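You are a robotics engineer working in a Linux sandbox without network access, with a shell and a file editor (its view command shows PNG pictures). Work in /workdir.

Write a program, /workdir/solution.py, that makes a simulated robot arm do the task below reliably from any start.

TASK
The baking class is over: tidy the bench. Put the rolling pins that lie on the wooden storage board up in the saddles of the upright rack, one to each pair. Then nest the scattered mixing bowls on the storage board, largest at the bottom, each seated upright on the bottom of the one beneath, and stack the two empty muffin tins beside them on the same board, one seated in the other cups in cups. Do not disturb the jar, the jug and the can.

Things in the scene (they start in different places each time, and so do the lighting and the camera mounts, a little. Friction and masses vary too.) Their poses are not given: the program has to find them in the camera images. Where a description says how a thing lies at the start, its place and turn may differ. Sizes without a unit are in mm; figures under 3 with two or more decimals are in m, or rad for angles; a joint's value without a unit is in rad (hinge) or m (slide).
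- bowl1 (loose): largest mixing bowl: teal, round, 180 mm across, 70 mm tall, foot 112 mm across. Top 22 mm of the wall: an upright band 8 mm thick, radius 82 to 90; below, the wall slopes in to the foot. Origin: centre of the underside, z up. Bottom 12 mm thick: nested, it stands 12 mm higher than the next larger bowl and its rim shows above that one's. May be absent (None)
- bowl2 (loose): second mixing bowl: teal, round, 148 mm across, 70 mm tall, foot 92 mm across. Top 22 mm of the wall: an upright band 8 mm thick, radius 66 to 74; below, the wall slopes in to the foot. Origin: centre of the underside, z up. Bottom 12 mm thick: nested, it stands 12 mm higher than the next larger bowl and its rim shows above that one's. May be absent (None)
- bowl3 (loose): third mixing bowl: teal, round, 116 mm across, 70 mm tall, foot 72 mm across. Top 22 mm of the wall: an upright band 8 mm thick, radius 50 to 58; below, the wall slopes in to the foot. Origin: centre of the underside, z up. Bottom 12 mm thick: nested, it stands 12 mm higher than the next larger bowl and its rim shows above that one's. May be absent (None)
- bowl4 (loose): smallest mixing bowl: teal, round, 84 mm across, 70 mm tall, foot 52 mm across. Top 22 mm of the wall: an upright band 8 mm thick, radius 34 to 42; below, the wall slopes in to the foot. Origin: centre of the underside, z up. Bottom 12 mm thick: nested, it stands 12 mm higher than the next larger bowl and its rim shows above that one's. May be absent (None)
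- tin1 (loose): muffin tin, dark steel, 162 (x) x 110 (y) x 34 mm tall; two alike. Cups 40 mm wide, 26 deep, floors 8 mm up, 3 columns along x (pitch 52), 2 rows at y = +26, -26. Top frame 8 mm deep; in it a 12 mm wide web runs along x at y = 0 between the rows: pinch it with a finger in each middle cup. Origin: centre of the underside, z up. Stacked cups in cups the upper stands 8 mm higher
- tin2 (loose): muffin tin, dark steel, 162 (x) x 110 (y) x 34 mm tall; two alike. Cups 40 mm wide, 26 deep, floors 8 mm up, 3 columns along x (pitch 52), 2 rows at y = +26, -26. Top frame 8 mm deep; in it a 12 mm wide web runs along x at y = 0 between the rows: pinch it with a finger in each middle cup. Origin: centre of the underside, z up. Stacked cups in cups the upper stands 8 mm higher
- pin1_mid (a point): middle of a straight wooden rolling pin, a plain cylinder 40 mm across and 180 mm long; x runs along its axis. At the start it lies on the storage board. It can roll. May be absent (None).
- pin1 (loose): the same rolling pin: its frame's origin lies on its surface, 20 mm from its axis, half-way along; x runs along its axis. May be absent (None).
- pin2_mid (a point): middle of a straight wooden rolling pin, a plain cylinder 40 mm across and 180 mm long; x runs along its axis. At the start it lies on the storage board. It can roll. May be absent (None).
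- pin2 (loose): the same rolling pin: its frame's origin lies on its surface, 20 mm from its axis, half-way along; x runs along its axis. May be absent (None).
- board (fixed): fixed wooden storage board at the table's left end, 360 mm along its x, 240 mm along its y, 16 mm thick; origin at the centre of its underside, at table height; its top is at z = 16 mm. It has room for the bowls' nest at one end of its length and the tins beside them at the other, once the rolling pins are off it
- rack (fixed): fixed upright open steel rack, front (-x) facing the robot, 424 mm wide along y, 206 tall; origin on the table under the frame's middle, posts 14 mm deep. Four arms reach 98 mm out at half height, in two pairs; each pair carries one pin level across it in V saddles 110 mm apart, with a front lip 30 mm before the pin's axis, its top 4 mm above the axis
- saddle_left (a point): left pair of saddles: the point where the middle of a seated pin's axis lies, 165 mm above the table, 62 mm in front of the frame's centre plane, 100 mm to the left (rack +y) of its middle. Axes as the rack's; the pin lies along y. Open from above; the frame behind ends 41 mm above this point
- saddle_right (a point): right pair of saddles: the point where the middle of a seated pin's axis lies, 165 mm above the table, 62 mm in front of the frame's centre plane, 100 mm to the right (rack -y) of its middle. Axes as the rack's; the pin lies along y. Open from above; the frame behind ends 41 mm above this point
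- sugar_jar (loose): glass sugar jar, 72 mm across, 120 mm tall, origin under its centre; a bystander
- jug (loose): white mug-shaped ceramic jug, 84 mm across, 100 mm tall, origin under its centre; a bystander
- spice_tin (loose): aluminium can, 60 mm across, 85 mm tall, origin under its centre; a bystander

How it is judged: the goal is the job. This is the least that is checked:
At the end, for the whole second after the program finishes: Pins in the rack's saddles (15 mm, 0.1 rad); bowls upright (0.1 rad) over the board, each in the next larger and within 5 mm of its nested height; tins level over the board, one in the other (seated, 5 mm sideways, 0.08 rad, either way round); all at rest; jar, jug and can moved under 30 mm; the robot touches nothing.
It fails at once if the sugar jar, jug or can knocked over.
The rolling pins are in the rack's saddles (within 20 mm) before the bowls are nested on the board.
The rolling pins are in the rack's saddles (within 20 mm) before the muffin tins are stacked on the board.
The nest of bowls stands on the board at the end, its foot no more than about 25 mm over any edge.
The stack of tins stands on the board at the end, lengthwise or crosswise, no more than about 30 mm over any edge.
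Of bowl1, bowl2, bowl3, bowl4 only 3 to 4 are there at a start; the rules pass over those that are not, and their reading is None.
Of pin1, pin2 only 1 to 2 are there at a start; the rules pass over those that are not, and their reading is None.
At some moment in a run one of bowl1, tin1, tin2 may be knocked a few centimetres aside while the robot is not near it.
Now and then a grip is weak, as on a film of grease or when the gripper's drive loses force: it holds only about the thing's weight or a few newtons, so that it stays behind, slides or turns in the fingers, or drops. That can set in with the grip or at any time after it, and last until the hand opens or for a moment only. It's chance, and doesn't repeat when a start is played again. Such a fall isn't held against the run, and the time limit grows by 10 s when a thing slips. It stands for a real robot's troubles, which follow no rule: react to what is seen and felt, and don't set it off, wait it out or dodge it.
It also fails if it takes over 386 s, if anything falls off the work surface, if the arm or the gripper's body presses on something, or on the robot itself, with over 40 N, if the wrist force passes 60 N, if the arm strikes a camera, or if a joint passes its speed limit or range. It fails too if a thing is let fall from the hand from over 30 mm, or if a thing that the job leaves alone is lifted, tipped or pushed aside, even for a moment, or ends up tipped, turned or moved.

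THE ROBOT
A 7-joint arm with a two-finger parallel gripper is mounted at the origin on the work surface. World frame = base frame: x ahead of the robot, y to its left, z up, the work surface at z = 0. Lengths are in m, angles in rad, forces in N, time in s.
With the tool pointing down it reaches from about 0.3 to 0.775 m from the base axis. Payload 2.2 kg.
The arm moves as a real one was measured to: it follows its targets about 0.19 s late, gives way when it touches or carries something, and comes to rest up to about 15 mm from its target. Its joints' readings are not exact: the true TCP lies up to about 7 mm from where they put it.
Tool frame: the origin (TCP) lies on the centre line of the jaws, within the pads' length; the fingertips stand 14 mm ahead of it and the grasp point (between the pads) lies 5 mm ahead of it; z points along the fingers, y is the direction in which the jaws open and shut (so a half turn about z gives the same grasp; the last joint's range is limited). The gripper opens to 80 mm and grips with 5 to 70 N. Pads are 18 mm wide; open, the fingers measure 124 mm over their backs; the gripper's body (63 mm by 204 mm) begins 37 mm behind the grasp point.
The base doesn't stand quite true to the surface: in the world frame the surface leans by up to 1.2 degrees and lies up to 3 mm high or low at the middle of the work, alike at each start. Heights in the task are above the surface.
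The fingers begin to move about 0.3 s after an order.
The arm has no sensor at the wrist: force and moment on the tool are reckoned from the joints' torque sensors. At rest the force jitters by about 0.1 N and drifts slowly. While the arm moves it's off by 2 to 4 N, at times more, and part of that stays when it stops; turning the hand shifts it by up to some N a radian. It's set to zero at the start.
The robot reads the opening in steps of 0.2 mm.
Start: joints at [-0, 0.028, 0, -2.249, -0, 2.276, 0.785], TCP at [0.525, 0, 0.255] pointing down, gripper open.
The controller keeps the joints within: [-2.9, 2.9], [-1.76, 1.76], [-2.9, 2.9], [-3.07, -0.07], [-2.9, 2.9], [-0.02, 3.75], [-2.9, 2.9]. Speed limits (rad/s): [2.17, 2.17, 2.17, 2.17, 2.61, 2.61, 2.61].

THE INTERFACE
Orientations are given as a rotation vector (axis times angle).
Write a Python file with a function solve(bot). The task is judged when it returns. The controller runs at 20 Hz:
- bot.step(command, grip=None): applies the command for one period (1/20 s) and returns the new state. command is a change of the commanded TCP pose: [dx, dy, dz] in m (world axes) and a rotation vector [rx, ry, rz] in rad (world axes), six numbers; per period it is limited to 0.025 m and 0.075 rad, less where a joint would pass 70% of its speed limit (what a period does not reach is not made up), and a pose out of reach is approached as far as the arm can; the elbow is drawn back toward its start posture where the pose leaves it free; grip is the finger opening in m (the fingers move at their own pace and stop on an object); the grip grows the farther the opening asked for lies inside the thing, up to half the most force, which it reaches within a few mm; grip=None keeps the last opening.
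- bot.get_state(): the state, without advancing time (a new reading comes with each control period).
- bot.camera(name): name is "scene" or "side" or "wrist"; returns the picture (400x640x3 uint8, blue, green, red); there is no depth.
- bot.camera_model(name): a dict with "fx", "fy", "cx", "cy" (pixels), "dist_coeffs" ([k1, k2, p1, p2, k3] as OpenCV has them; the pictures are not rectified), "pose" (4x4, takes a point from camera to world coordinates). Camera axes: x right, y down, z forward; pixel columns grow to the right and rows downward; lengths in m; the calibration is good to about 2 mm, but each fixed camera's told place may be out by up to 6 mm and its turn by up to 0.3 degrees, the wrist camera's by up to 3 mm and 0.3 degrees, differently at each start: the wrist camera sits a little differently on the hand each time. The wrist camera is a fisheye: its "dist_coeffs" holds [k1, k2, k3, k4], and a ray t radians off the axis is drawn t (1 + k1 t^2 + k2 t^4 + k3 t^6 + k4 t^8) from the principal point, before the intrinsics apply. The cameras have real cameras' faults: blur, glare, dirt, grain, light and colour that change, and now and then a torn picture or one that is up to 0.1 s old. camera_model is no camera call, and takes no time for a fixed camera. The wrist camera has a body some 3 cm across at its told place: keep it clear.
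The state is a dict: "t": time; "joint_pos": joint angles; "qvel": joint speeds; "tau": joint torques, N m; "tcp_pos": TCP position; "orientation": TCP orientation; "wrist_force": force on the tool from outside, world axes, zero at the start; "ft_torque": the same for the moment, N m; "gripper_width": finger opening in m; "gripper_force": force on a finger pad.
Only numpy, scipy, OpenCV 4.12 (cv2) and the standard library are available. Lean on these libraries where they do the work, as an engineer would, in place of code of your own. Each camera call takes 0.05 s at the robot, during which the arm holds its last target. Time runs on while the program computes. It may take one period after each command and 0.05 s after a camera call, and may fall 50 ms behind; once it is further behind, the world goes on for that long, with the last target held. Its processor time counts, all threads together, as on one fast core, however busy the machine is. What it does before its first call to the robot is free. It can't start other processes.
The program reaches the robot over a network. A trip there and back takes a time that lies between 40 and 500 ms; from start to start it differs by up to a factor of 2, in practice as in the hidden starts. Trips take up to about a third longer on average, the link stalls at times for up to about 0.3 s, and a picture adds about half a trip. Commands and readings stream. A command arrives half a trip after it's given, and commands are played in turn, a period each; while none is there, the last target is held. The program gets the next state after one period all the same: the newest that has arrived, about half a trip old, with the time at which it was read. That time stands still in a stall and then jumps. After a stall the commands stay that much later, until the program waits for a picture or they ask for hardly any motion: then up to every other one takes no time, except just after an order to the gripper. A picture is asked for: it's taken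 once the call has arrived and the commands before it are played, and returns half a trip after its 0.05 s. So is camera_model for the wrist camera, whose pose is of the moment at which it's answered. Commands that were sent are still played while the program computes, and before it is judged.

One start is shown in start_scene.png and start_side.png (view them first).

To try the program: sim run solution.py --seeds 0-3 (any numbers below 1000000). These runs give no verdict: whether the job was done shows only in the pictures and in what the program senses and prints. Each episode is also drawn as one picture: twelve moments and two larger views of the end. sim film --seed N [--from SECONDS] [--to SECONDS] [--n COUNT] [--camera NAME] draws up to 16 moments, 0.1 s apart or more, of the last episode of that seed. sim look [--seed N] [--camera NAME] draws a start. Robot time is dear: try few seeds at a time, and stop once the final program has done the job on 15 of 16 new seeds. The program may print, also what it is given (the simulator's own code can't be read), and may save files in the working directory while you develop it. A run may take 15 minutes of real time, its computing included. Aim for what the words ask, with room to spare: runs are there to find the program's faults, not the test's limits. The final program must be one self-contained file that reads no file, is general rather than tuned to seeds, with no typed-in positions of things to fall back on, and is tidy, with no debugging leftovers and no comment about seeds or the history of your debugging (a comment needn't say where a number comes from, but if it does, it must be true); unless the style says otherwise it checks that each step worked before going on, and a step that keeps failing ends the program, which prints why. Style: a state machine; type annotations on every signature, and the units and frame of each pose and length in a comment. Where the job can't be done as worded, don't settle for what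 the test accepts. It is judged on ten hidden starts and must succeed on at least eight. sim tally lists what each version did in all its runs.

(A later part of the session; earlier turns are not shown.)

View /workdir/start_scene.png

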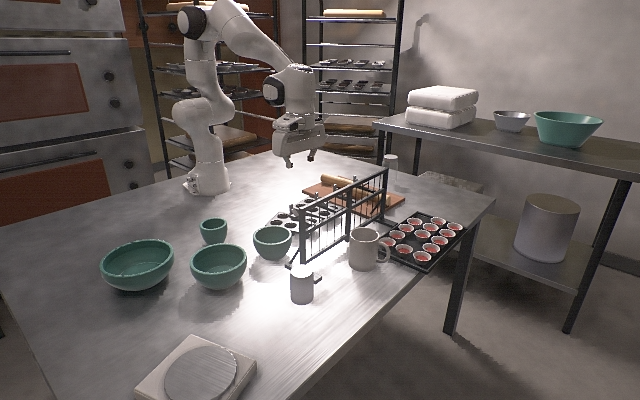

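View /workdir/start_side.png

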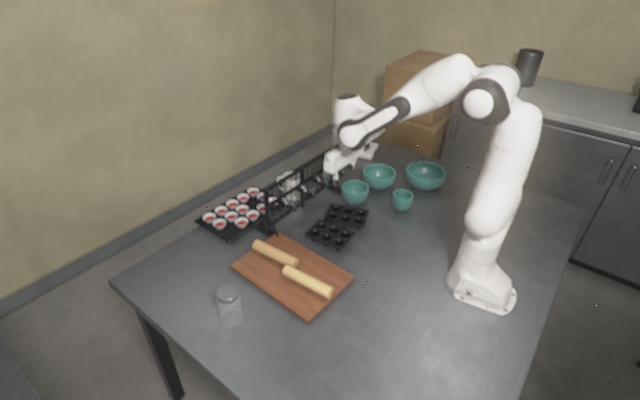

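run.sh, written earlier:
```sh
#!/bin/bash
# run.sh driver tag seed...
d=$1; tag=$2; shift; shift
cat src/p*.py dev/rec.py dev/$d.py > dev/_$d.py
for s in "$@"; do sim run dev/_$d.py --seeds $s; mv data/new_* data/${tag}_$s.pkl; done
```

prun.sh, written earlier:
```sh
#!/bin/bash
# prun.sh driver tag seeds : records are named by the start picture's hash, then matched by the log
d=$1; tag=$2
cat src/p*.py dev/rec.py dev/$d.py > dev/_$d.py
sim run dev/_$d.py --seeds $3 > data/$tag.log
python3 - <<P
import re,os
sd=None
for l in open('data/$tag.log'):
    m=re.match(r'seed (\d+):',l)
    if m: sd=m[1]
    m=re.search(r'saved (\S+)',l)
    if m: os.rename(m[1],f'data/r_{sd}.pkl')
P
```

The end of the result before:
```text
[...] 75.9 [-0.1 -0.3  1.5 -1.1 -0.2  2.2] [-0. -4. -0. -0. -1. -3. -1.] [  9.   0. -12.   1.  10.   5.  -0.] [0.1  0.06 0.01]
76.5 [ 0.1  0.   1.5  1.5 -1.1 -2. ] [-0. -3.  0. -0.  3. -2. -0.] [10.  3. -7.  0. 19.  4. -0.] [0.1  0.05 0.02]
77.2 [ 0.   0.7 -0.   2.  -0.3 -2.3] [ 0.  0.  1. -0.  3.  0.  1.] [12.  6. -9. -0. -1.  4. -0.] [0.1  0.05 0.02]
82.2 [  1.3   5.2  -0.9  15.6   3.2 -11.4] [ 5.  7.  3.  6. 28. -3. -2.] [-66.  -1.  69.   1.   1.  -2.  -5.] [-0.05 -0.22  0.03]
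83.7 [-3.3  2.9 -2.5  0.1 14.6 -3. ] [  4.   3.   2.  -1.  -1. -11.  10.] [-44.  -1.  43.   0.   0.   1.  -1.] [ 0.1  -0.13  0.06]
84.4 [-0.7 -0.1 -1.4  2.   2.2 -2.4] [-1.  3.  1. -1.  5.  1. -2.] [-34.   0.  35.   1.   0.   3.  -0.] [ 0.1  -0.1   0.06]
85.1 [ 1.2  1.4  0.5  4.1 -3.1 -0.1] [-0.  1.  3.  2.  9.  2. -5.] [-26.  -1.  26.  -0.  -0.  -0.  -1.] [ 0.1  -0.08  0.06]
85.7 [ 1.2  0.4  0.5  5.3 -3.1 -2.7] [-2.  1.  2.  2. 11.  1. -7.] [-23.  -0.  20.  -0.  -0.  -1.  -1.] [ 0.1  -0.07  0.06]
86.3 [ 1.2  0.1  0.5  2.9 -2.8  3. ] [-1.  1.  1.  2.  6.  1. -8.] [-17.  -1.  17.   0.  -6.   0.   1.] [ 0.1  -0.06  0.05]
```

```bash
cd /workdir && wc -l src/* && cat src/p1_head.py src/p2_vision.py
```

```bash
cd /workdir && cat src/p3_arm.py src/p4_world.py
```

```bash
cd /workdir && cat src/p5_find.py src/p6_plan.py
```

```bash
cd /workdir && cat src/p7_task.py; cat dev/prun.sh dev/rec.py dev/full.py dev/ed.py; sim tally
```

```text
  134 src/p1_head.py
  295 src/p2_vision.py
  185 src/p3_arm.py
  234 src/p4_world.py
  164 src/p5_find.py
  149 src/p6_plan.py
  367 src/p7_task.py
 1528 total
"""Tidy the baking bench: pins into the rack, then bowls nested and tins stacked on the board.

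Units: m, rad, N, s, unless a comment says pixels.
Frames: "bench" is the robot's base frame set true to the work surface, which is its z = 0; "tool"
has its origin at the TCP, z along the fingers and y along the jaws; a thing's "own" frame is the
one the task describes (for a pin, the middle of its axis). A Pose is a 4x4 matrix that takes points
from a thing's own frame, or the tool frame, to the bench frame, unless a comment says otherwise.
"""
from __future__ import annotations

import copy
import itertools
from collections import Counter, deque
from dataclasses import dataclass, field, replace
from enum import Enum, auto
from functools import partial
from typing import Any, Callable, Iterable, Sequence

import cv2
import numpy as np
from scipy import ndimage, signal
from scipy.spatial.transform import Rotation, Slerp

Array = np.ndarray
Pose = np.ndarray

cv2.setNumThreads(1)

# Sizes of the things (m, own frames).
BOWL_RADII = (0.090, 0.074, 0.058, 0.042)
BOWL_HEIGHT, BOWL_WALL, BOWL_BAND, BOWL_FLOOR = 0.070, 0.008, 0.022, 0.012
TIN_HALF, TIN_HEIGHT, TIN_STEP = (0.081, 0.055), 0.034, 0.008
CUP_RADIUS, CUP_PITCH = 0.020, 0.052
CUPS = [(i * CUP_PITCH, j * CUP_PITCH / 2) for i in (-1, 0, 1) for j in (-1, 1)]
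PIN_RADIUS, PIN_HALF = 0.020, 0.090
BOARD_HALF, BOARD_HEIGHT = (0.180, 0.120), 0.016
BYSTANDERS = {"jar": (0.036, 0.120), "jug": (0.042, 0.100), "can": (0.030, 0.085)}  # radius, height
SADDLES = [(-0.062, 0.100, 0.165), (-0.062, -0.100, 0.165)]  # rack frame
ARM_YS = (-0.155, -0.045, 0.045, 0.155)  # rack frame
# The rack's bars as boxes (least corner, greatest corner), rack frame. Sizes that the task does
# not give were measured in wrist pictures.
RACK_BARS = np.array(
    [[(-0.007, y - 0.007, 0.008), (0.007, y + 0.007, 0.206)] for y in (-0.205, 0.0, 0.205)]
    + [[(-0.006, -0.205, z - 0.006), (0.006, 0.205, z + 0.006)] for z in (0.030, 0.126, 0.200)]
    + [[(-0.098, y - 0.006, 0.120), (0.0, y + 0.006, 0.132)] for y in ARM_YS]
    + [[(-0.095, y - 0.006, 0.132), (-0.089, y + 0.006, 0.169)] for y in ARM_YS]
    + [[(-0.060, y - 0.012, 0.0), (0.060, y + 0.012, 0.008)] for y in (-0.205, 0.205)])

# The gripper (m, tool frame).
FINGERTIP, GRASP_POINT, FULL_OPEN = 0.014, 0.005, 0.080

# The part of the work surface that is searched, as a grid of cells (m, bench x and y).
BENCH_MIN, BENCH_MAX, CELL = np.array([0.10, -0.70]), np.array([0.90, 0.74]), 0.0025
CELLS = np.dstack(np.meshgrid(*(np.arange(a, b, CELL) for a, b in zip(BENCH_MIN, BENCH_MAX)), indexing="ij"))


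# ---------------------------------------------------------------- geometry

def make_pose(position: Sequence[float], rotvec: Sequence[float] = (0.0, 0.0, 0.0)) -> Pose:
    """Pose from a position (m) and a rotation vector (rad), both in the parent frame."""
    pose = np.eye(4)
    pose[:3, :3] = cv2.Rodrigues(np.array(rotvec, float))[0]
    pose[:3, 3] = position
    return pose


def flat_pose(position: Sequence[float], yaw: float = 0.0) -> Pose:
    """Level pose at a position (m), turned by yaw (rad) about the parent's z."""
    return make_pose(position, (0.0, 0.0, yaw))


def hand_pose(position: Sequence[float], yaw: float, pitch: float = 0.0) -> Pose:
    """Tool pointing down at a position (m), its x at yaw; pitch swings the fingers toward x."""
    return (flat_pose(position, yaw) @ make_pose((0, 0, 0), (0, -pitch, 0))
            @ make_pose((0, 0, 0), (np.pi, 0, 0)))


def shifted(pose: Pose, offset: Sequence[float]) -> Pose:
    """The pose moved by an offset (m, bench)."""
    return make_pose(offset) @ pose


def turned(pose: Pose, rotvec: Sequence[float]) -> Pose:
    """The pose turned about its own origin by a rotation vector (rad, bench)."""
    return make_pose(pose[:3, 3], rotvec) @ shifted(pose, -pose[:3, 3])


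def transform(pose: Pose, points: Array) -> Array:
    """Points (m) taken from the pose's own frame to its parent frame."""
    return np.asarray(points) @ pose[:3, :3].T + pose[:3, 3]


def difference(goal: Pose, start: Pose) -> Array:
    """Shift (m) and rotation vector (rad), bench axes, that take start to goal."""
    turn = Rotation.from_matrix(goal[:3, :3] @ start[:3, :3].T).as_rotvec()
    return np.r_[goal[:3, 3] - start[:3, 3], turn]


def displaced(pose: Pose, change: Array) -> Pose:
    """The pose after a change as difference() gives it."""
    return shifted(turned(pose, change[3:]), change[:3])


def yaw_of(pose: Pose) -> float:
    """Heading (rad) of the pose's x axis."""
    return float(np.arctan2(pose[1, 0], pose[0, 0]))


def tilt_of(pose: Pose) -> float:
    """Angle (rad) between the pose's z axis and its parent's."""
    return float(np.arccos(np.clip(pose[2, 2], -1, 1)))


def spacing(a: Pose, b: Pose) -> float:
    """Horizontal distance (m) between two poses."""
    return float(np.linalg.norm(a[:2, 3] - b[:2, 3]))


def wrap(angle: float, period: float = 2 * np.pi) -> float:
    """The equivalent angle (rad) nearest to zero."""
    return (angle + period / 2) % period - period / 2


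def unit(vectors: Array) -> Array:
    """Vectors scaled to length one."""
    return vectors / (np.linalg.norm(vectors, axis=-1, keepdims=True) + 1e-12)


def box_points(low: Sequence[float], high: Sequence[float], step: float = 1.0) -> Array:
    """Grid of points (m), at most step apart, that fills a box; by default its corners."""
    axes = [np.linspace(a, b, int(np.ceil(abs(b - a) / step)) + 1) for a, b in zip(low, high)]
    return np.array(list(itertools.product(*axes)))


# ---------------------------------------------------------------- outlines
# An outline is an N x 6 array: points on a thing's edges (m) and the edges' directions there, in
# the thing's own frame. A Shape gives the outline that is seen from an eye (m, own frame).

Shape = Callable[[Array], Array]
EDGE_BLEED = 0.0005  # m by which round rims look smaller than they are


def line(start: Sequence[float], end: Sequence[float], step: float = 0.005) -> Array:
    """Outline of a straight edge between two points (m)."""
    span = np.subtract(end, start)
    count = max(1, int(np.linalg.norm(span) / step))
    points = start + np.outer((np.arange(count) + 0.5) / count, span)
    return np.c_[points, np.tile(unit(span), (count, 1))]


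def ring(radius: float, z: float, centre: Sequence[float] = (0.0, 0.0), count: int = 72) -> Array:
    """Outline of a level circle (m)."""
    angle = np.linspace(0, 2 * np.pi, count, endpoint=False)
    c, s, one = np.cos(angle), np.sin(angle), np.ones(count)
    return np.c_[centre[0] + radius * c, centre[1] + radius * s, z * one, -s, c, 0 * one]


def rectangle(half: Sequence[float], z: float, centre: Sequence[float] = (0.0, 0.0)) -> Array:
    """Outline of a level rectangle with the given half sizes (m)."""
    corners = [(centre[0] + i * half[0], centre[1] + j * half[1], z)
               for i, j in ((1, 1), (-1, 1), (-1, -1), (1, -1))]
    return np.vstack([line(corners[k - 1], corners[k]) for k in range(4)])


def box_silhouette(low: Array, high: Array, eye: Array) -> Array:
    """Outline of a box (corners in m): the edges between a seen face and a hidden one."""
    corner, seen = (low, high), (eye < low, eye > high)
    edges = [np.empty((0, 6))]
    for along, i, j in itertools.product(range(3), (0, 1), (0, 1)):
        a, b = (along + 1) % 3, (along + 2) % 3
        if seen[i][a] != seen[j][b]:
            ends = np.array(corner)
            ends[:, a], ends[:, b] = corner[i][a], corner[j][b]
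            edges.append(line(ends[0], ends[1], 0.008))
    return np.vstack(edges)


def rack_shape(eye: Array) -> Array:
    """Silhouettes of the rack's bars, less what other bars hide."""
    outline = np.vstack([box_silhouette(low, high, eye) for low, high in RACK_BARS])
    points = outline[:, None, None, :3]
    crossings = (RACK_BARS + [[0.0005], [-0.0005]] - points) / (eye - points + 1e-9)
    enter, leave = crossings.min(axis=2).max(axis=2), crossings.max(axis=2).min(axis=2)
    return outline[~((leave > enter) & (leave > 0)).any(axis=1)]


def board_shape(eye: Array) -> Array:
    """Edges of the board's top."""
    return rectangle(BOARD_HALF, BOARD_HEIGHT)


def tin_shape(eye: Array) -> Array:
    """Rims of a tin's cups and those edges of its top that stand out against the background."""
    frame = rectangle(TIN_HALF, TIN_HEIGHT)
    outward = np.cross(frame[:, 3:], (0, 0, 1))
    frame[np.sum((eye - frame[:, :3]) * outward, axis=1) > 0, 2] -= TIN_STEP
    return np.vstack([frame] + [ring(CUP_RADIUS - EDGE_BLEED, TIN_HEIGHT, cup, 32) for cup in CUPS])


def bowl_shape(radius: float) -> Shape:
    """The rim of a bowl with the given outer radius (m), less where it merges with the wall below."""
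    def shape(eye: Array) -> Array:
        outer, inner = (ring(r - EDGE_BLEED, BOWL_HEIGHT, count=96) for r in (radius, radius - BOWL_WALL))
        return np.vstack([outer[outer[:, :2] @ eye[:2] <= radius ** 2], inner])
    return shape


def pin_shape(eye: Array) -> Array:
    """Silhouette of a pin: two long sides and an arc at each end."""
    facing = np.arctan2(eye[2], eye[1])
    reach = np.arccos(min(1.0, PIN_RADIUS / np.hypot(eye[1], eye[2])))
    parts = []
    for sign in (-1, 1):
        y, z = PIN_RADIUS * np.cos(facing + sign * reach), PIN_RADIUS * np.sin(facing + sign * reach)
        parts.append(line((-PIN_HALF, y, z), (PIN_HALF, y, z)))
        end_seen = sign * eye[0] > PIN_HALF
        angle = facing + np.pi * end_seen + np.linspace(-1.0, 1.0, 12)
        c, s, one = np.cos(angle), np.sin(angle), np.ones(len(angle))
        parts.append(np.c_[sign * PIN_HALF * one, PIN_RADIUS * c, PIN_RADIUS * s, 0 * one, -s, c])
    return np.vstack(parts)


def cylinder_shape(radius: float, height: float) -> Shape:
    """Top, sides and near foot of an upright cylinder (m)."""
    def shape(eye: Array) -> Array:
        foot = ring(radius, 0.0, count=40)
        x, y = radius * unit(np.array([-eye[1], eye[0]]))
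        return np.vstack([ring(radius, height, count=40), foot[foot[:, :2] @ eye[:2] > 0],
                          line((x, y, 0), (x, y, height)), line((-x, -y, 0), (-x, -y, height))])
    return shape


def finger_shape(eye: Array) -> Array:
    """The open fingers' outline as the wrist camera sees it, drawn on the plane of their near side."""
    strokes = np.array([(41.0, 11.9, 54.0, 11.9), (55.2, 10.4, 55.2, -1.6), (57.5, -4.1, 66.0, -15.6),
                        (38.6, 10.5, 37.2, 5.9), (35.3, 3.1, 33.6, -0.7), (33.5, -1.3, 32.8, -6.5)]) / 1000
    return np.vstack([line((0.0081, side * y0, z0), (0.0081, side * y1, z1), 0.001)  # m, tool frame
                      for side in (-1, 1) for y0, z0, y1, z1 in strokes])


# ---------------------------------------------------------------- pictures

class Lens:
    """Turns one camera's pictures into those of an ideal pinhole camera."""

    def __init__(self, model: dict[str, Any]) -> None:
        told = np.array([[model["fx"], 0, model["cx"]], [0, model["fy"], model["cy"]], [0, 0, 1]])
        distortion = np.array(model["dist_coeffs"], float)
        fisheye = len(distortion) == 4
        size = (900, 560) if fisheye else (640, 400)  # pixels
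        self.matrix = told.copy()
        self.matrix[:2, 2] = np.array(size) / 2
        build = cv2.fisheye.initUndistortRectifyMap if fisheye else cv2.initUndistortRectifyMap
        self.maps = build(told, distortion, np.eye(3), self.matrix, size, cv2.CV_32FC1)
        across, down = self.maps
        self.covered = ((across > 4) & (across < 635) & (down > 4) & (down < 395)).astype(np.uint8)


class View:
    """A rectified picture and the pose (camera to bench) it was taken from."""

    def __init__(self, picture: Array, lens: Lens, pose: Pose) -> None:
        image = cv2.remap(picture, *lens.maps, cv2.INTER_LINEAR, borderMode=cv2.BORDER_REPLICATE)
        self.image = cv2.GaussianBlur(image.astype(np.float32), (0, 0), 0.9)
        self.matrix, self.pose = lens.matrix, pose
        self.usable = lens.covered.copy()

    def project(self, points: Array) -> Array:
        """Pixels at which points (m, bench) are drawn."""
        local = (points - self.pose[:3, 3]) @ self.pose[:3, :3] @ self.matrix.T
        return local[..., :2] / np.maximum(local[..., 2:], 1e-3)

    def shows(self, pixels: Array) -> Array:
        """Which of the pixels lie in the usable part of the picture."""
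        return sample(self.usable, pixels[None], cv2.INTER_NEAREST)[0] > 0

    def without(self, bodies: Iterable[Array]) -> View:
        """The view less the parts that convex bodies (points in m, bench) stand in the way of."""
        view = copy.copy(self)
        view.usable = self.usable.copy()
        for points in bodies:
            hull = cv2.convexHull(np.clip(self.project(points), -5000, 5000).astype(np.int32))
            cv2.fillConvexPoly(view.usable, hull, 0)
            cv2.polylines(view.usable, [hull], True, 0, 5)
        return view

    def from_above(self, height: float, first: Sequence[int] = (0, 0),
                   size: Sequence[int] = CELLS.shape[:2]) -> tuple[Array, Array]:
        """A block of the bench's cells as it looks at a height (m), and which cells are seen."""
        corner = np.r_[BENCH_MIN + CELL * np.array(first), height]
        basis = np.array([(0, CELL, 0), (CELL, 0, 0), corner - self.pose[:3, 3]])
        homography = self.matrix @ self.pose[:3, :3].T @ basis.T
        image, seen = (cv2.warpPerspective(source, homography, (int(size[1]), int(size[0])),
                                           flags=cv2.INTER_LINEAR | cv2.WARP_INVERSE_MAP)
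                       for source in (self.image, self.usable))
        return image, cv2.erode(seen, np.ones((3, 3), np.uint8))

    def colours(self, points: Array) -> Array:
        """Blue, green and red of those points (m, bench) that are in view."""
        pixels = self.project(points)
        return sample(self.image, pixels[None])[0, self.shows(pixels)]


def sample(image: Array, pixels: Array, mode: int = cv2.INTER_LINEAR) -> Array:
    """The image's values at a 2D array of pixels."""
    return cv2.remap(image, np.clip(pixels, -9, 9999).astype(np.float32), None, mode)


# Blue, green, red to brightness and two colour differences, weighted as they count toward an edge.
CHANNELS = np.array([[0.33, 0.34, 0.33], [0.0, -1.2, 1.2], [-0.8, 0.8, 0.0]], np.float32)
DARK_LEVEL = 12.0  # grey levels added to the brightness, so that grain in the dark makes no edges
FAINT_EDGE = 0.012  # relative change per pixel below which an edge hardly counts


def edge_directions(image: Array) -> Array:
    """Per pixel, a complex number at twice the angle of an edge's normal; zero where it is plain."""
    channels = cv2.transform(image, CHANNELS)
    dx, dy = (cv2.Sobel(channels, cv2.CV_32F, *order, scale=1 / 8) for order in ((1, 0), (0, 1)))
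    total = np.ones((1, 3), np.float32)
    xx, xy, yy = (cv2.transform(a * b, total) for a, b in ((dx, dx), (dx, dy), (dy, dy)))
    scale = xx + yy + (2 * FAINT_EDGE * (channels[..., 0] + DARK_LEVEL)) ** 2
    return (xx - yy + 2j * xy) / scale


def search(views: Sequence[View], outline: Array, lift: float, yaws: Sequence[float], where: Array,
           count: int = 3, apart: float = 0.015) -> list[Pose]:
    """Likely poses of an outline of level edges whose origin is lift (m) above the surface.

    Gives the best count places, at least apart (m) from each other, in the cells marked by where.
    """
    left, top, width, depth = cv2.boundingRect(where.astype(np.uint8))
    if not width:
        return []
    cells = np.round([transform(flat_pose((0, 0, 0), yaw), outline[:, :3])[:, :2] / CELL
                      for yaw in yaws]).astype(int)
    half = np.abs(cells).max(axis=(0, 1))
    scores = np.zeros((len(yaws), depth, width), np.float32)
    for z in set(outline[:, 2]):
        maps = [view.from_above(lift + z, np.array([top, left]) - half, 2 * half + (depth, width))
                for view in views]
        directions = (sum(edge_directions(image) * seen for image, seen in maps)
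                      / np.maximum(sum(seen for _, seen in maps), 1))
        directions = ndimage.gaussian_filter(directions, 0.8)
        level = outline[:, 2] == z
        heading = np.arctan2(outline[level, 4], outline[level, 3])
        for score, yaw, drawn in zip(scores, yaws, cells):
            template = np.zeros(2 * half + 1, np.complex64)
            template[tuple((half - drawn[level]).T)] = np.exp(2j * (heading + yaw))
            score += signal.fftconvolve(directions, template, "valid").real
    best = scores.max(axis=0) * where[top:top + depth, left:left + width]
    poses = []
    while len(poses) < count and best.max() > 0:
        row, column = np.unravel_index(best.argmax(), best.shape)
        poses.append(flat_pose((*CELLS[top + row, left + column], lift), yaws[scores[:, row, column].argmax()]))
        cv2.circle(best, (int(column), int(row)), int(apart / CELL), 0, -1)
    return poses


@dataclass
class Fit:
    """A measured pose, the share of the outline in view that has an edge on it, and the share in view."""
    pose: Pose
    quality: float
    seen: float

    @property
    def merit(self) -> float:
        """Quality, marked down when little of the outline is in view."""
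        return self.quality * min(1.0, self.seen) ** 0.3


def measure_edges(view: View, outline: Array, pose: Pose, reach: float) -> tuple[Array, Array, Array]:
    """Looks for an edge within reach (pixels) across each outline point in view.

    Gives each edge's offset (pixels), its strength (0 to 1), and the rate at which a change of the
    pose (see difference) moves the point toward it.
    """
    points = transform(pose, outline[:, :3])
    pixels = view.project(points)
    keep = view.shows(pixels)
    if not keep.any():
        return np.empty(0), np.empty(0), np.empty((0, 6))
    points, pixels = points[keep], pixels[keep]
    rates = (view.project(points[:, None] + 1e-5 * np.eye(3)) - pixels[:, None]) / 1e-5
    along = unit(np.einsum("nij,ni->nj", rates, outline[keep, 3:] @ pose[:3, :3].T))
    across = np.c_[along[:, 1], -along[:, 0]]
    steps = np.arange(-np.ceil(reach) - 2, np.ceil(reach) + 3)
    track = pixels[:, None] + steps[:, None] * across[:, None]
    profile = sum(sample(view.image, track + k * along[:, None]) for k in (-2, 0, 2)) / 3 @ CHANNELS.T
    slope = np.linalg.norm(profile[:, 2:] - profile[:, :-2], axis=2) / 2
    middle, steps = slope[:, 1:-1], steps[2:-2]
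    strength = middle / (profile[:, 2:-2, 0] + DARK_LEVEL)
    strength = strength ** 2 / (strength ** 2 + FAINT_EDGE ** 2)
    peak = (middle >= slope[:, :-2]) & (middle > slope[:, 2:])
    best = np.argmax(peak * np.sqrt(middle) * np.exp(-(steps / reach) ** 2), axis=1)
    rows = np.arange(len(best))
    before, at, after = (slope[rows, best + k] for k in range(3))
    offset = steps[best] + np.clip((after - before) / (4 * at - 2 * before - 2 * after + 1e-9), -0.5, 0.5)
    push = np.einsum("nij,nj->ni", rates, across)
    return offset, (strength * peak)[rows, best], np.c_[push, np.cross(points - pose[:3, 3], push)]


def refine(views: Sequence[View], shape: Shape, start: Pose, doubt: Sequence[float],
           reach: float = 8.0, pivot: Sequence[float] = (0.0, 0.0, 0.0)) -> Fit:
    """Fits a shape to the edges in the views, from a start within reach (pixels) of the truth.

    doubt is how far off the start may be at the pivot (m, own frame): sideways (m), in height (m),
    in tilt and in yaw (rad).
    """
    prior = 1 / np.array(doubt)[[0, 0, 1, 2, 2, 3]] ** 2
    pose = anchor = start @ make_pose(pivot)
    for span in np.r_[np.geomspace(reach, 3.0, 5), 3.0]:
        outlines = [shape(transform(np.linalg.inv(pose), view.pose[:3, 3]) + pivot) - np.r_[pivot, 0, 0, 0]
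                    for view in views]
        found = [measure_edges(view, outline, pose, span) for view, outline in zip(views, outlines)]
        offset, strength, rates = (np.concatenate(part) for part in zip(*found))
        if len(offset) < 12:
            return Fit(start, 0.0, 0.0)
        change, scale = np.zeros(6), span / 3  # pixels
        for _ in range(4):
            weight = 0.1 * strength / (1 + ((offset - rates @ change) / scale) ** 2) / scale ** 2
            change = np.linalg.solve(rates.T * weight @ rates + np.diag(prior),
                                     rates.T * weight @ offset - prior * difference(pose, anchor))
        pose = displaced(pose, change)
    quality = np.mean(strength * np.exp(-((offset - rates @ change) / 2.0) ** 2))
    seen = len(offset) / np.mean([len(outline) for outline in outlines])
    return Fit(pose @ np.linalg.inv(make_pose(pivot)), float(quality), float(seen))
```

```text
# ---------------------------------------------------------------- the arm

class Setback(Exception):
    """A step did not work; the message says why."""


# The arm's modified Denavit-Hartenberg rows (a in m, d in m, alpha in rad) and flange-to-tool pose.
LINKS = ((0.0, 0.333, 0.0), (0.0, 0.0, -np.pi / 2), (0.0, 0.316, np.pi / 2), (0.0825, 0.0, np.pi / 2),
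         (-0.0825, 0.384, -np.pi / 2), (0.0, 0.0, np.pi / 2), (0.088, 0.0, np.pi / 2))
FLANGE = flat_pose((0.0, 0.0, 0.2056), -np.pi / 4)
# Calibration, from a bundle adjustment of wrist pictures: what each joint's reading lacks (rad),
# and the pose of the base in the bench frame.
JOINT_OFFSETS = np.array([0.0003, 0.0030, 0.0058, -0.0036, 0.0071, -0.0039, 0.0197])
BASE = make_pose((0.0, 0.0, -0.00355), (-0.0176, -0.0065, 0.0))
# How the arm gives way, fitted to slow test motions: stiffness at the joints (N m/rad) and at the
# tool (N/m, N m/rad), and as much of the joints' dry friction (N m) as can be pushed against
# without overshoot.
JOINT_STIFFNESS = np.diag([40.0, 30.0, 50.0, 25.0, 35.0, 25.0, 10.0])
TOOL_STIFFNESS = np.diag([400.0] * 3 + [15.0] * 3)
FRICTION = np.array([0.12, 0.8, 0.12, 0.85, 0.4, 0.7, 0.14])
REVERSAL = 0.0015  # rad of a joint's motion over which its friction is taken to build up
PERIOD = 0.05  # s
LAG = 0.45  # s from a command to the reading that shows it under way
TOUCH = 3.5  # N of sudden upward force that mean contact
BUMP = 20.0  # N of change in force that mean a collision on the way
WRIST_TRAVEL = 2.65  # rad that the last joint is used to either side of its middle


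def kinematics(joints: Array) -> tuple[Pose, Array]:
    """Tool pose and Jacobian (m and rad per rad, bench axes) for joint angles (rad)."""
    pose, frames = BASE, []
    for (a, d, alpha), angle in zip(LINKS, joints):
        pose = pose @ make_pose((a, 0, 0), (alpha, 0, 0)) @ flat_pose((0, 0, d), angle)
        frames.append(pose)
    tool = pose @ FLANGE
    axes, origins = np.array(frames)[:, :3, 2], np.array(frames)[:, :3, 3]
    return tool, np.c_[np.cross(axes, tool[:3, 3] - origins), axes].T


def wrist_angle(pose: Pose) -> float:
    """About how far (rad) the last joint stands from its middle at a downward tool pose."""
    return wrap(np.arctan2(pose[1, 3], pose[0, 3]) + np.pi / 4 - yaw_of(pose))


def to_coordinates(pose: Pose) -> Array:
    """Position (m, bench), lean (rad, bench x and y) and the yaw (rad) that the last joint allows."""
    axis = np.cross((0, 0, -1), pose[:3, 2])
    lean = unit(axis) * np.arccos(np.clip(-pose[2, 2], -1, 1))
    yaw = np.arctan2(pose[1, 3], pose[0, 3]) + np.pi / 4 - wrist_angle(turned(pose, -lean))
    return np.r_[pose[:3, 3], lean[:2], yaw]


def from_coordinates(values: Array) -> Pose:
    """Tool pose for coordinates as to_coordinates() gives them."""
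    return turned(hand_pose(values[:3], values[5]), (values[3], values[4], 0.0))


def size_of(change: Array) -> Array:
    """Size (m) of changes of pose, with a turn counted as the way of a point 0.15 m from the TCP."""
    return np.linalg.norm(change * np.repeat([1.0, 0.15], 3), axis=-1)


class Arm:
    """Moves the tool, pushing against the joints' friction and trimming what error is left at rest."""

    def __init__(self, bot: Any) -> None:
        self.bot = bot
        self.trail: deque[tuple[float, Pose]] = deque(maxlen=4)  # the latest readings' times (s) and poses
        self.read(bot.get_state())
        self.goal = self.pose  # where the tool should be
        self.sent = displaced(self.pose, self.misreading)  # the controller's target, as it reckons poses
        self.trim = np.zeros(6)  # learnt offset of the target from the goal, as difference() gives it
        self.rubbing = np.zeros(7)  # per joint, the share of its friction (-1 to 1) to push against
        self.opening = FULL_OPEN  # m, as ordered
        self.watch: Callable[[], None] | None = None  # called every period; may raise Setback

    def read(self, state: dict[str, Any]) -> None:
        """Takes in a state of the robot."""
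        self.time = float(state["t"])
        self.pose, self.jacobian = kinematics(state["joint_pos"] + JOINT_OFFSETS)
        self.misreading = -self.jacobian @ JOINT_OFFSETS  # the controller's pose less the true one
        self.joints = np.array(state["joint_pos"])  # rad
        self.force = np.array(state["wrist_force"])  # N, bench
        self.width = float(state["gripper_width"])  # m
        self.squeeze = float(state["gripper_force"])  # N
        if not self.trail or self.time > self.trail[-1][0]:
            self.trail.append((self.time, self.pose))

    def lead(self, rubbing: Array) -> Array:
        """Offset of the target (as difference() gives it) that pushes against these shares of friction."""
        stiffness = JOINT_STIFFNESS + self.jacobian.T @ TOOL_STIFFNESS @ self.jacobian
        return self.jacobian @ np.linalg.solve(stiffness, FRICTION * rubbing)

    def step(self, goal: Pose | None = None, correction: Array | float = 0.0) -> None:
        """One period toward goal, with a correction (as difference() gives it) added to the trim."""
        goal = self.goal if goal is None else goal
        self.trim = self.trim + correction
        motion = np.linalg.pinv(self.jacobian) @ (difference(goal, self.goal) + correction)
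        self.rubbing = np.clip(self.rubbing + motion / REVERSAL, -1, 1)
        target = displaced(goal, self.trim + self.lead(self.rubbing) + self.misreading)
        command = (difference(target, self.sent).reshape(2, 3) @ BASE[:3, :3]).ravel()  # base axes
        self.goal, self.sent = goal, target
        self.read(self.bot.step(command, self.opening))
        if self.watch:
            self.watch()

    def wait(self, seconds: float) -> None:
        """Holds the target until the readings are that much later."""
        until = self.time + seconds
        while self.time < until:
            self.step()

    def rest(self) -> None:
        """Waits until the commands given have been carried out and the tool has all but stopped."""
        self.wait(LAG - 0.1)
        joints = self.joints
        self.wait(0.1)
        for _ in range(40):
            then, pose = self.trail[0]
            if size_of(difference(self.pose, pose)) <= 0.005 * (self.time - then):
                break
            self.step()
        # A joint rubs against the way that it was last seen to move; the target stays as it is.
        rubbing = np.where(np.abs(self.joints - joints) > REVERSAL, np.sign(self.joints - joints), self.rubbing)
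        self.trim, self.rubbing = self.trim + self.lead(self.rubbing - rubbing), rubbing

    def settle(self, tolerance: float) -> None:
        """Corrects the tool, a few times at most, until it rests within tolerance (m) of its goal."""
        self.rest()
        for _ in range(5):
            error = difference(self.goal, self.pose)
            dbg(None, "err", None, None, None, error) if VERBOSE else 0
            if size_of(error) < tolerance:
                return
            for _ in range(3):
                self.step(correction=0.3 * error.clip(-0.04, 0.04))
            self.rest()

    def move(self, *stops: Pose, speed: float = 0.3, rounding: float = 0.5) -> None:
        """Follows straight lines through the stops at speed (m/s), corners rounded over rounding (s)."""
        corners = np.array([to_coordinates(pose) for pose in (self.goal, *stops)])
        legs = np.diff(corners, axis=0)
        times = np.r_[0, np.cumsum(np.max([np.linalg.norm(legs[:, :3], axis=1) / speed,
                                           np.linalg.norm(legs[:, 3:5], axis=1) / 0.6,
                                           np.abs(legs[:, 5]) / 1.0], axis=0) + 1e-6)]
        window = np.hanning(int(rounding / PERIOD) + 2)
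        ticks = np.arange(-rounding / 2 + PERIOD, times[-1] + rounding / 2 + PERIOD, PERIOD)
        path = np.array([np.interp(ticks, times, column) for column in corners.T]).T
        path = ndimage.convolve1d(path, window / window.sum(), axis=0, mode="nearest")
        free = self.force
        for count, values in enumerate(path):
            self.step(from_coordinates(values))
            if np.linalg.norm(self.force - free) > BUMP:
                for earlier in path[count::-1][:round(2 * LAG / PERIOD)]:
                    self.step(from_coordinates(earlier))
                raise Setback("the hand bumped into something")
        self.goal = stops[-1]

    def lower(self, height: float, speed: float) -> bool:
        """Lowers the TCP to a height (m) at speed (m/s); stops early, and says so, if it meets something."""
        forces = deque([self.force[2]] * 20, 20)
        sent_at = self.time
        while self.time < sent_at + LAG:
            drop = np.clip(self.goal[2, 3] - height, 0, speed * PERIOD)
            sent_at = self.time if drop > 1e-6 else sent_at
            self.step(shifted(self.goal, (0, 0, -drop)))
            forces.append(self.force[2])
            pressed, behind = min(forces[-1], forces[-2]), self.pose[2, 3] - self.goal[2, 3]
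            if pressed - np.median(list(forces)[:10]) > TOUCH or behind > 0.012 + speed:
                self.goal = shifted(self.goal, (0, 0, behind))
                return True
        return False

    def set_fingers(self, opening: float) -> None:
        """Orders an opening (m) and waits until the fingers have reached it or press on something."""
        closing, self.opening = opening < self.width, opening
        widths = deque([np.inf] * 4, 4)
        for _ in range(50):
            self.step()
            widths.append(self.width)
            stopped = max(widths) - min(widths) < 0.0005
            if stopped and (abs(self.width - opening) < 0.002 or (closing and self.squeeze > 15)):
                return


# ---------------------------------------------------------------- the things and the room between them

class Kind(Enum):
    PIN = auto()
    BOWL = auto()
    TIN = auto()


@dataclass(frozen=True)
class Block:
    """An obstacle: a level rectangle with rounded corners, solid between two heights."""
    pose: Pose
    half: tuple[float, float]  # m, before rounding
    rounding: float  # m
    top: float  # m, bench
    bottom: float = 0.0  # m, bench

    def distance(self, points: Array) -> Array:
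        """Horizontal distance (m) of points (m, bench) from the block; negative within it."""
        yaw = yaw_of(self.pose)
        x, y = points[..., 0] - self.pose[0, 3], points[..., 1] - self.pose[1, 3]
        a = np.abs(x * np.cos(yaw) + y * np.sin(yaw)) - self.half[0]
        b = np.abs(y * np.cos(yaw) - x * np.sin(yaw)) - self.half[1]
        return np.hypot(np.maximum(a, 0), np.maximum(b, 0)) + np.minimum(np.maximum(a, b), 0) - self.rounding


@dataclass(eq=False)
class Thing:
    """A pin, bowl or tin, as last seen."""
    name: str
    kind: Kind
    pose: Pose
    radius: float = 0.0  # m, of a bowl
    done: bool = False

    @property
    def shape(self) -> Shape:
        """Its edges as seen from an eye."""
        return {Kind.PIN: pin_shape, Kind.TIN: tin_shape, Kind.BOWL: bowl_shape(self.radius)}[self.kind]

    @property
    def plan(self) -> tuple[Array, Array]:
        """Its outline from straight above, and the yaws (rad) at which that looks different."""
        if self.kind is Kind.PIN:
            return rectangle((PIN_HALF, PIN_RADIUS), 0.0), np.arange(0, np.pi, 0.06)
        above = self.shape(np.array([0.0, 0.0, 1.0]))
        return above, np.arange(0, np.pi, 0.08) if self.kind is Kind.TIN else np.zeros(1)

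    @property
    def body(self) -> Array:
        """Points (m, own frame) that span its body."""
        if self.kind is Kind.PIN:
            return box_points((-PIN_HALF, -PIN_RADIUS, -PIN_RADIUS), (PIN_HALF, PIN_RADIUS, PIN_RADIUS), 0.02)
        if self.kind is Kind.TIN:
            return np.vstack([rectangle(TIN_HALF, z)[::2, :3] for z in (0.0, TIN_HEIGHT)])
        levels = ((0.625 * self.radius, 0.0), (0.9 * self.radius, 0.024), (self.radius, BOWL_HEIGHT - BOWL_BAND),
                  (self.radius, BOWL_HEIGHT))
        return np.vstack([ring(radius, z, count=36)[:, :3] for radius, z in levels])

    @property
    def rest(self) -> float:
        """Height (m) of its origin above what it lies on."""
        return PIN_RADIUS if self.kind is Kind.PIN else 0.0

    @property
    def top(self) -> Array:
        """Middle (m, bench) of its top."""
        return transform(self.pose, (0, 0, {Kind.PIN: 0.0, Kind.BOWL: BOWL_HEIGHT, Kind.TIN: TIN_HEIGHT}[self.kind]))

    @property
    def block(self) -> Block:
        """The room it takes up."""
        half = {Kind.PIN: (PIN_HALF, PIN_RADIUS), Kind.BOWL: (0.0, 0.0), Kind.TIN: TIN_HALF}[self.kind]
        heights = transform(self.pose, self.body)[:, 2]
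        return Block(flat_pose(self.top, yaw_of(self.pose)), half, self.radius, heights.max(), heights.min())

    def at(self, pose: Pose) -> Thing:
        """The same thing at another pose."""
        return replace(self, pose=pose)


@dataclass
class Scene:
    """What is known of the bench."""
    board: Pose
    rack: Pose
    things: list[Thing] = field(default_factory=list)
    bystanders: list[Block] = field(default_factory=list)

    def all_of(self, kind: Kind) -> list[Thing]:
        """The things of a kind; bowls come largest first."""
        return sorted((thing for thing in self.things if thing.kind is kind), key=lambda thing: -thing.radius)

    def placed(self, kind: Kind) -> list[Thing]:
        """The things of a kind that are in place, the lowest first."""
        return sorted((thing for thing in self.all_of(kind) if thing.done), key=lambda thing: thing.pose[2, 3])

    @property
    def board_block(self) -> Block:
        """The room the board takes up."""
        return Block(self.board, BOARD_HALF, 0.0, BOARD_HEIGHT)

    def blocks(self, *ignored: Thing) -> list[Block]:
        """All obstacles but the ignored things."""
        frame = Block(self.rack, (0.007, 0.212), 0.0, 0.206)
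        arms = [Block(self.rack @ make_pose((-0.049, y, 0)), (0.049, 0.006), 0.0, 0.169, 0.120) for y in ARM_YS]
        feet = [Block(self.rack @ make_pose((0, y, 0)), (0.060, 0.012), 0.0, 0.008) for y in (-0.205, 0.205)]
        return [self.board_block, frame, *arms, *feet, *self.bystanders,
                *(thing.block for thing in self.things if thing not in ignored)]

    def overhangs(self) -> list[Array]:
        """Bodies (points in m, bench) that may hide what lies on the surface: the rack and its pins."""
        return ([transform(self.rack, box_points(low, high)) for low, high in RACK_BARS]
                + [transform(pin.pose, pin.body) for pin in self.placed(Kind.PIN)])

    def before_rack(self, points: Array) -> Array:
        """Which points (m, bench) are not behind the rack."""
        return Block(self.rack @ make_pose((0.5, 0, 0)), (0.5, 0.4), 0.0, 0.0).distance(points) > 0

    def support(self, pose: Pose) -> float:
        """Height (m) of the board or surface beneath a pose."""
        return BOARD_HEIGHT if self.board_block.distance(pose[:3, 3]) < 0 else 0.0


def finger_points(opening: float, margin: float = 0.0) -> list[Array]:
    """Per finger, points (m, tool frame) that span it at an opening (m), grown by a margin (m)."""
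    x, inner = 0.010 + margin, opening / 2 - margin
    finger = np.vstack([box_points((-x, inner, -0.002), (x, opening / 2 + 0.015 + margin, FINGERTIP + margin), 0.012),
                        box_points((-x, inner, -0.032), (x, opening / 2 + 0.027 + margin, -0.018), 0.016)])
    return [finger, finger * (1, -1, 1)]


# The gripper's body, the camera on its bracket, and the wrist (points in m, tool frame).
HAND = np.vstack([box_points((-0.032, -0.102, -0.032), (0.032, 0.102, -0.032), 0.012),
                  rectangle((0.032, 0.102), -0.098)[::2, :3],
                  box_points((0.045, -0.014, -0.060), (0.105, 0.026, -0.060), 0.012),
                  rectangle((0.030, 0.030), -0.105, (0.075, 0.0))[::2, :3],
                  *(ring(0.050, z, count=28)[:, :3] for z in (-0.100, -0.150, -0.200))])
REACH = (0.32, 0.75)  # m from the base axis within which the TCP is kept


def hand_points(opening: float) -> Array:
    """Points (m, tool frame) that span the whole hand at an opening (m)."""
    return np.vstack([HAND, *finger_points(opening)])


def clearance(points: Array, blocks: Iterable[Block]) -> float:
    """Least distance (m) from points (m, bench) to the blocks or the room beneath; negative within."""
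    least = np.inf
    for block in blocks:
        beside, above = block.distance(points), points[:, 2] - block.top
        gaps = np.where((beside > 0) & (above > 0), np.hypot(beside, above), np.maximum(beside, above))
        least = min(least, gaps.min())
    return float(least)


def awkwardness(tool: Pose, points: Array, blocks: Sequence[Block], room: float = 0.03) -> float:
    """Cost of a tool pose: 0 when points (m, tool frame) have room (m) and it is in easy reach.

    It is infinite when the pose is out of reach or too close to an obstacle.
    """
    radius = np.hypot(*tool[:2, 3])
    wrist = to_coordinates(tool)[5] - np.arctan2(tool[1, 3], tool[0, 3]) - np.pi / 4
    if not REACH[0] <= radius <= REACH[1] or abs(wrist) > WRIST_TRAVEL:
        return np.inf
    placed = transform(tool, points)
    gap = clearance(placed, blocks)
    if gap < 0.003 or placed[:, 2].min() < 0.003:
        return np.inf
    return 4 * max(0.0, 1 - gap / room) ** 2 + 10 * abs(radius - np.clip(radius, 0.38, 0.68))


def turn_between(a: Pose, b: Pose) -> float:
    """How far (rad) the hand has to turn from one tool pose to the other."""
    return float(abs(to_coordinates(a)[5] - to_coordinates(b)[5]))


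def raised(tool: Pose, points: Array, blocks: Iterable[Block], margin: float) -> Pose:
    """The tool pose, raised until its points (m, tool frame) are margin (m) above the blocks they are in."""
    placed, rise = transform(tool, points), 0.0
    for block in blocks:
        heights = placed[(block.distance(placed) < 0.002) & (placed[:, 2] > block.bottom - 0.01), 2]
        rise = max(rise, block.top + margin - heights.min(initial=np.inf))
    return shifted(tool, (0, 0, rise))


def heights_along(path: Array, offsets: Array, blocks: Sequence[Block], floor: float, margin: float) -> Array:
    """Lowest heights (m) of the TCP along a path of tool coordinates that keep it clear of the blocks.

    offsets (m, bench axes) lead from the TCP to the points of the hand, per step. The blocks are
    passed at margin (m), except as far as an end of the path lies closer to them.
    """
    way = np.r_[0, np.cumsum(size_of(np.diff(path * (1, 1, 0, 1, 1, 1), axis=0)))]
    placed = offsets[..., :2] + path[:, None, :2].astype(np.float32)
    needed = np.minimum(floor, path[0, 2] + way)
    needed[[0, -1]] = path[[0, -1], 2]
    for block in blocks:
        rows = np.flatnonzero(block.distance(path) < 0.22)
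        tall = offsets[0, :, 2] + max(floor, path[0, 2], path[-1, 2]) > block.bottom - margin
        if len(rows) and tall.any():
            keep = np.full(len(path), margin)
            for end, gone in ((0, way), (-1, way[-1] - way)):
                low = tall & (offsets[end, :, 2] + path[end, 2] < block.top)
                keep = np.minimum(keep, block.distance(placed[end, low]).min(initial=1.0) - 0.002 + 0.3 * gone)
            over = block.distance(placed[rows]) < keep[rows, None]
            over &= (over & tall).any()
            needed[rows] = np.maximum(needed[rows], ((block.top + margin - offsets[rows, :, 2]) * over).max(axis=1))
    return np.max(needed - (np.abs(way - way[:, None]) - 0.015).clip(0), axis=1)


def route(start: Pose, goal: Pose, points: Array, blocks: Sequence[Block], floor: float,
          margin: float) -> list[Pose]:
    """Tool poses from above start to above goal that keep points (m, tool frame) clear of the blocks.

    Of a few ways across the bench the lowest is taken, with the TCP no lower than floor (m) and
    margin (m) to spare.
    """
    first, last = (to_coordinates(raised(pose, points, blocks, margin)) for pose in (start, goal))
    span = last[:2] - first[:2]
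    share = np.linspace(0, 1, int(max(np.linalg.norm(span) / 0.015, abs(last[5] - first[5]) / 0.12)) + 3)
    straight = first + np.outer(share, last - first)
    offsets = np.array([points @ from_coordinates(values)[:3, :3].T for values in straight], np.float32)
    sideways = np.r_[-span[1], span[0], np.zeros(4)] / max(0.4, np.linalg.norm(span))
    paths = [straight + np.outer(bow * np.sin(np.pi * share), sideways) for bow in (0.0, -0.06, 0.06, -0.12, 0.12)]
    costs = []
    for path in paths:
        path[:, 2] = heights_along(path, offsets, blocks, floor, margin)
        radius = np.linalg.norm(path[:, :2], axis=1)
        length = size_of(np.diff(path, axis=0)).sum()
        costs.append(length * np.mean(path[:, 2] - floor + 0.05) + np.abs(radius - radius.clip(*REACH)).max()
                     + 0.05 * np.abs(radius - radius.clip(0.36, 0.70)).mean())
    return [from_coordinates(values) for values in paths[int(np.argmin(costs))]]
```

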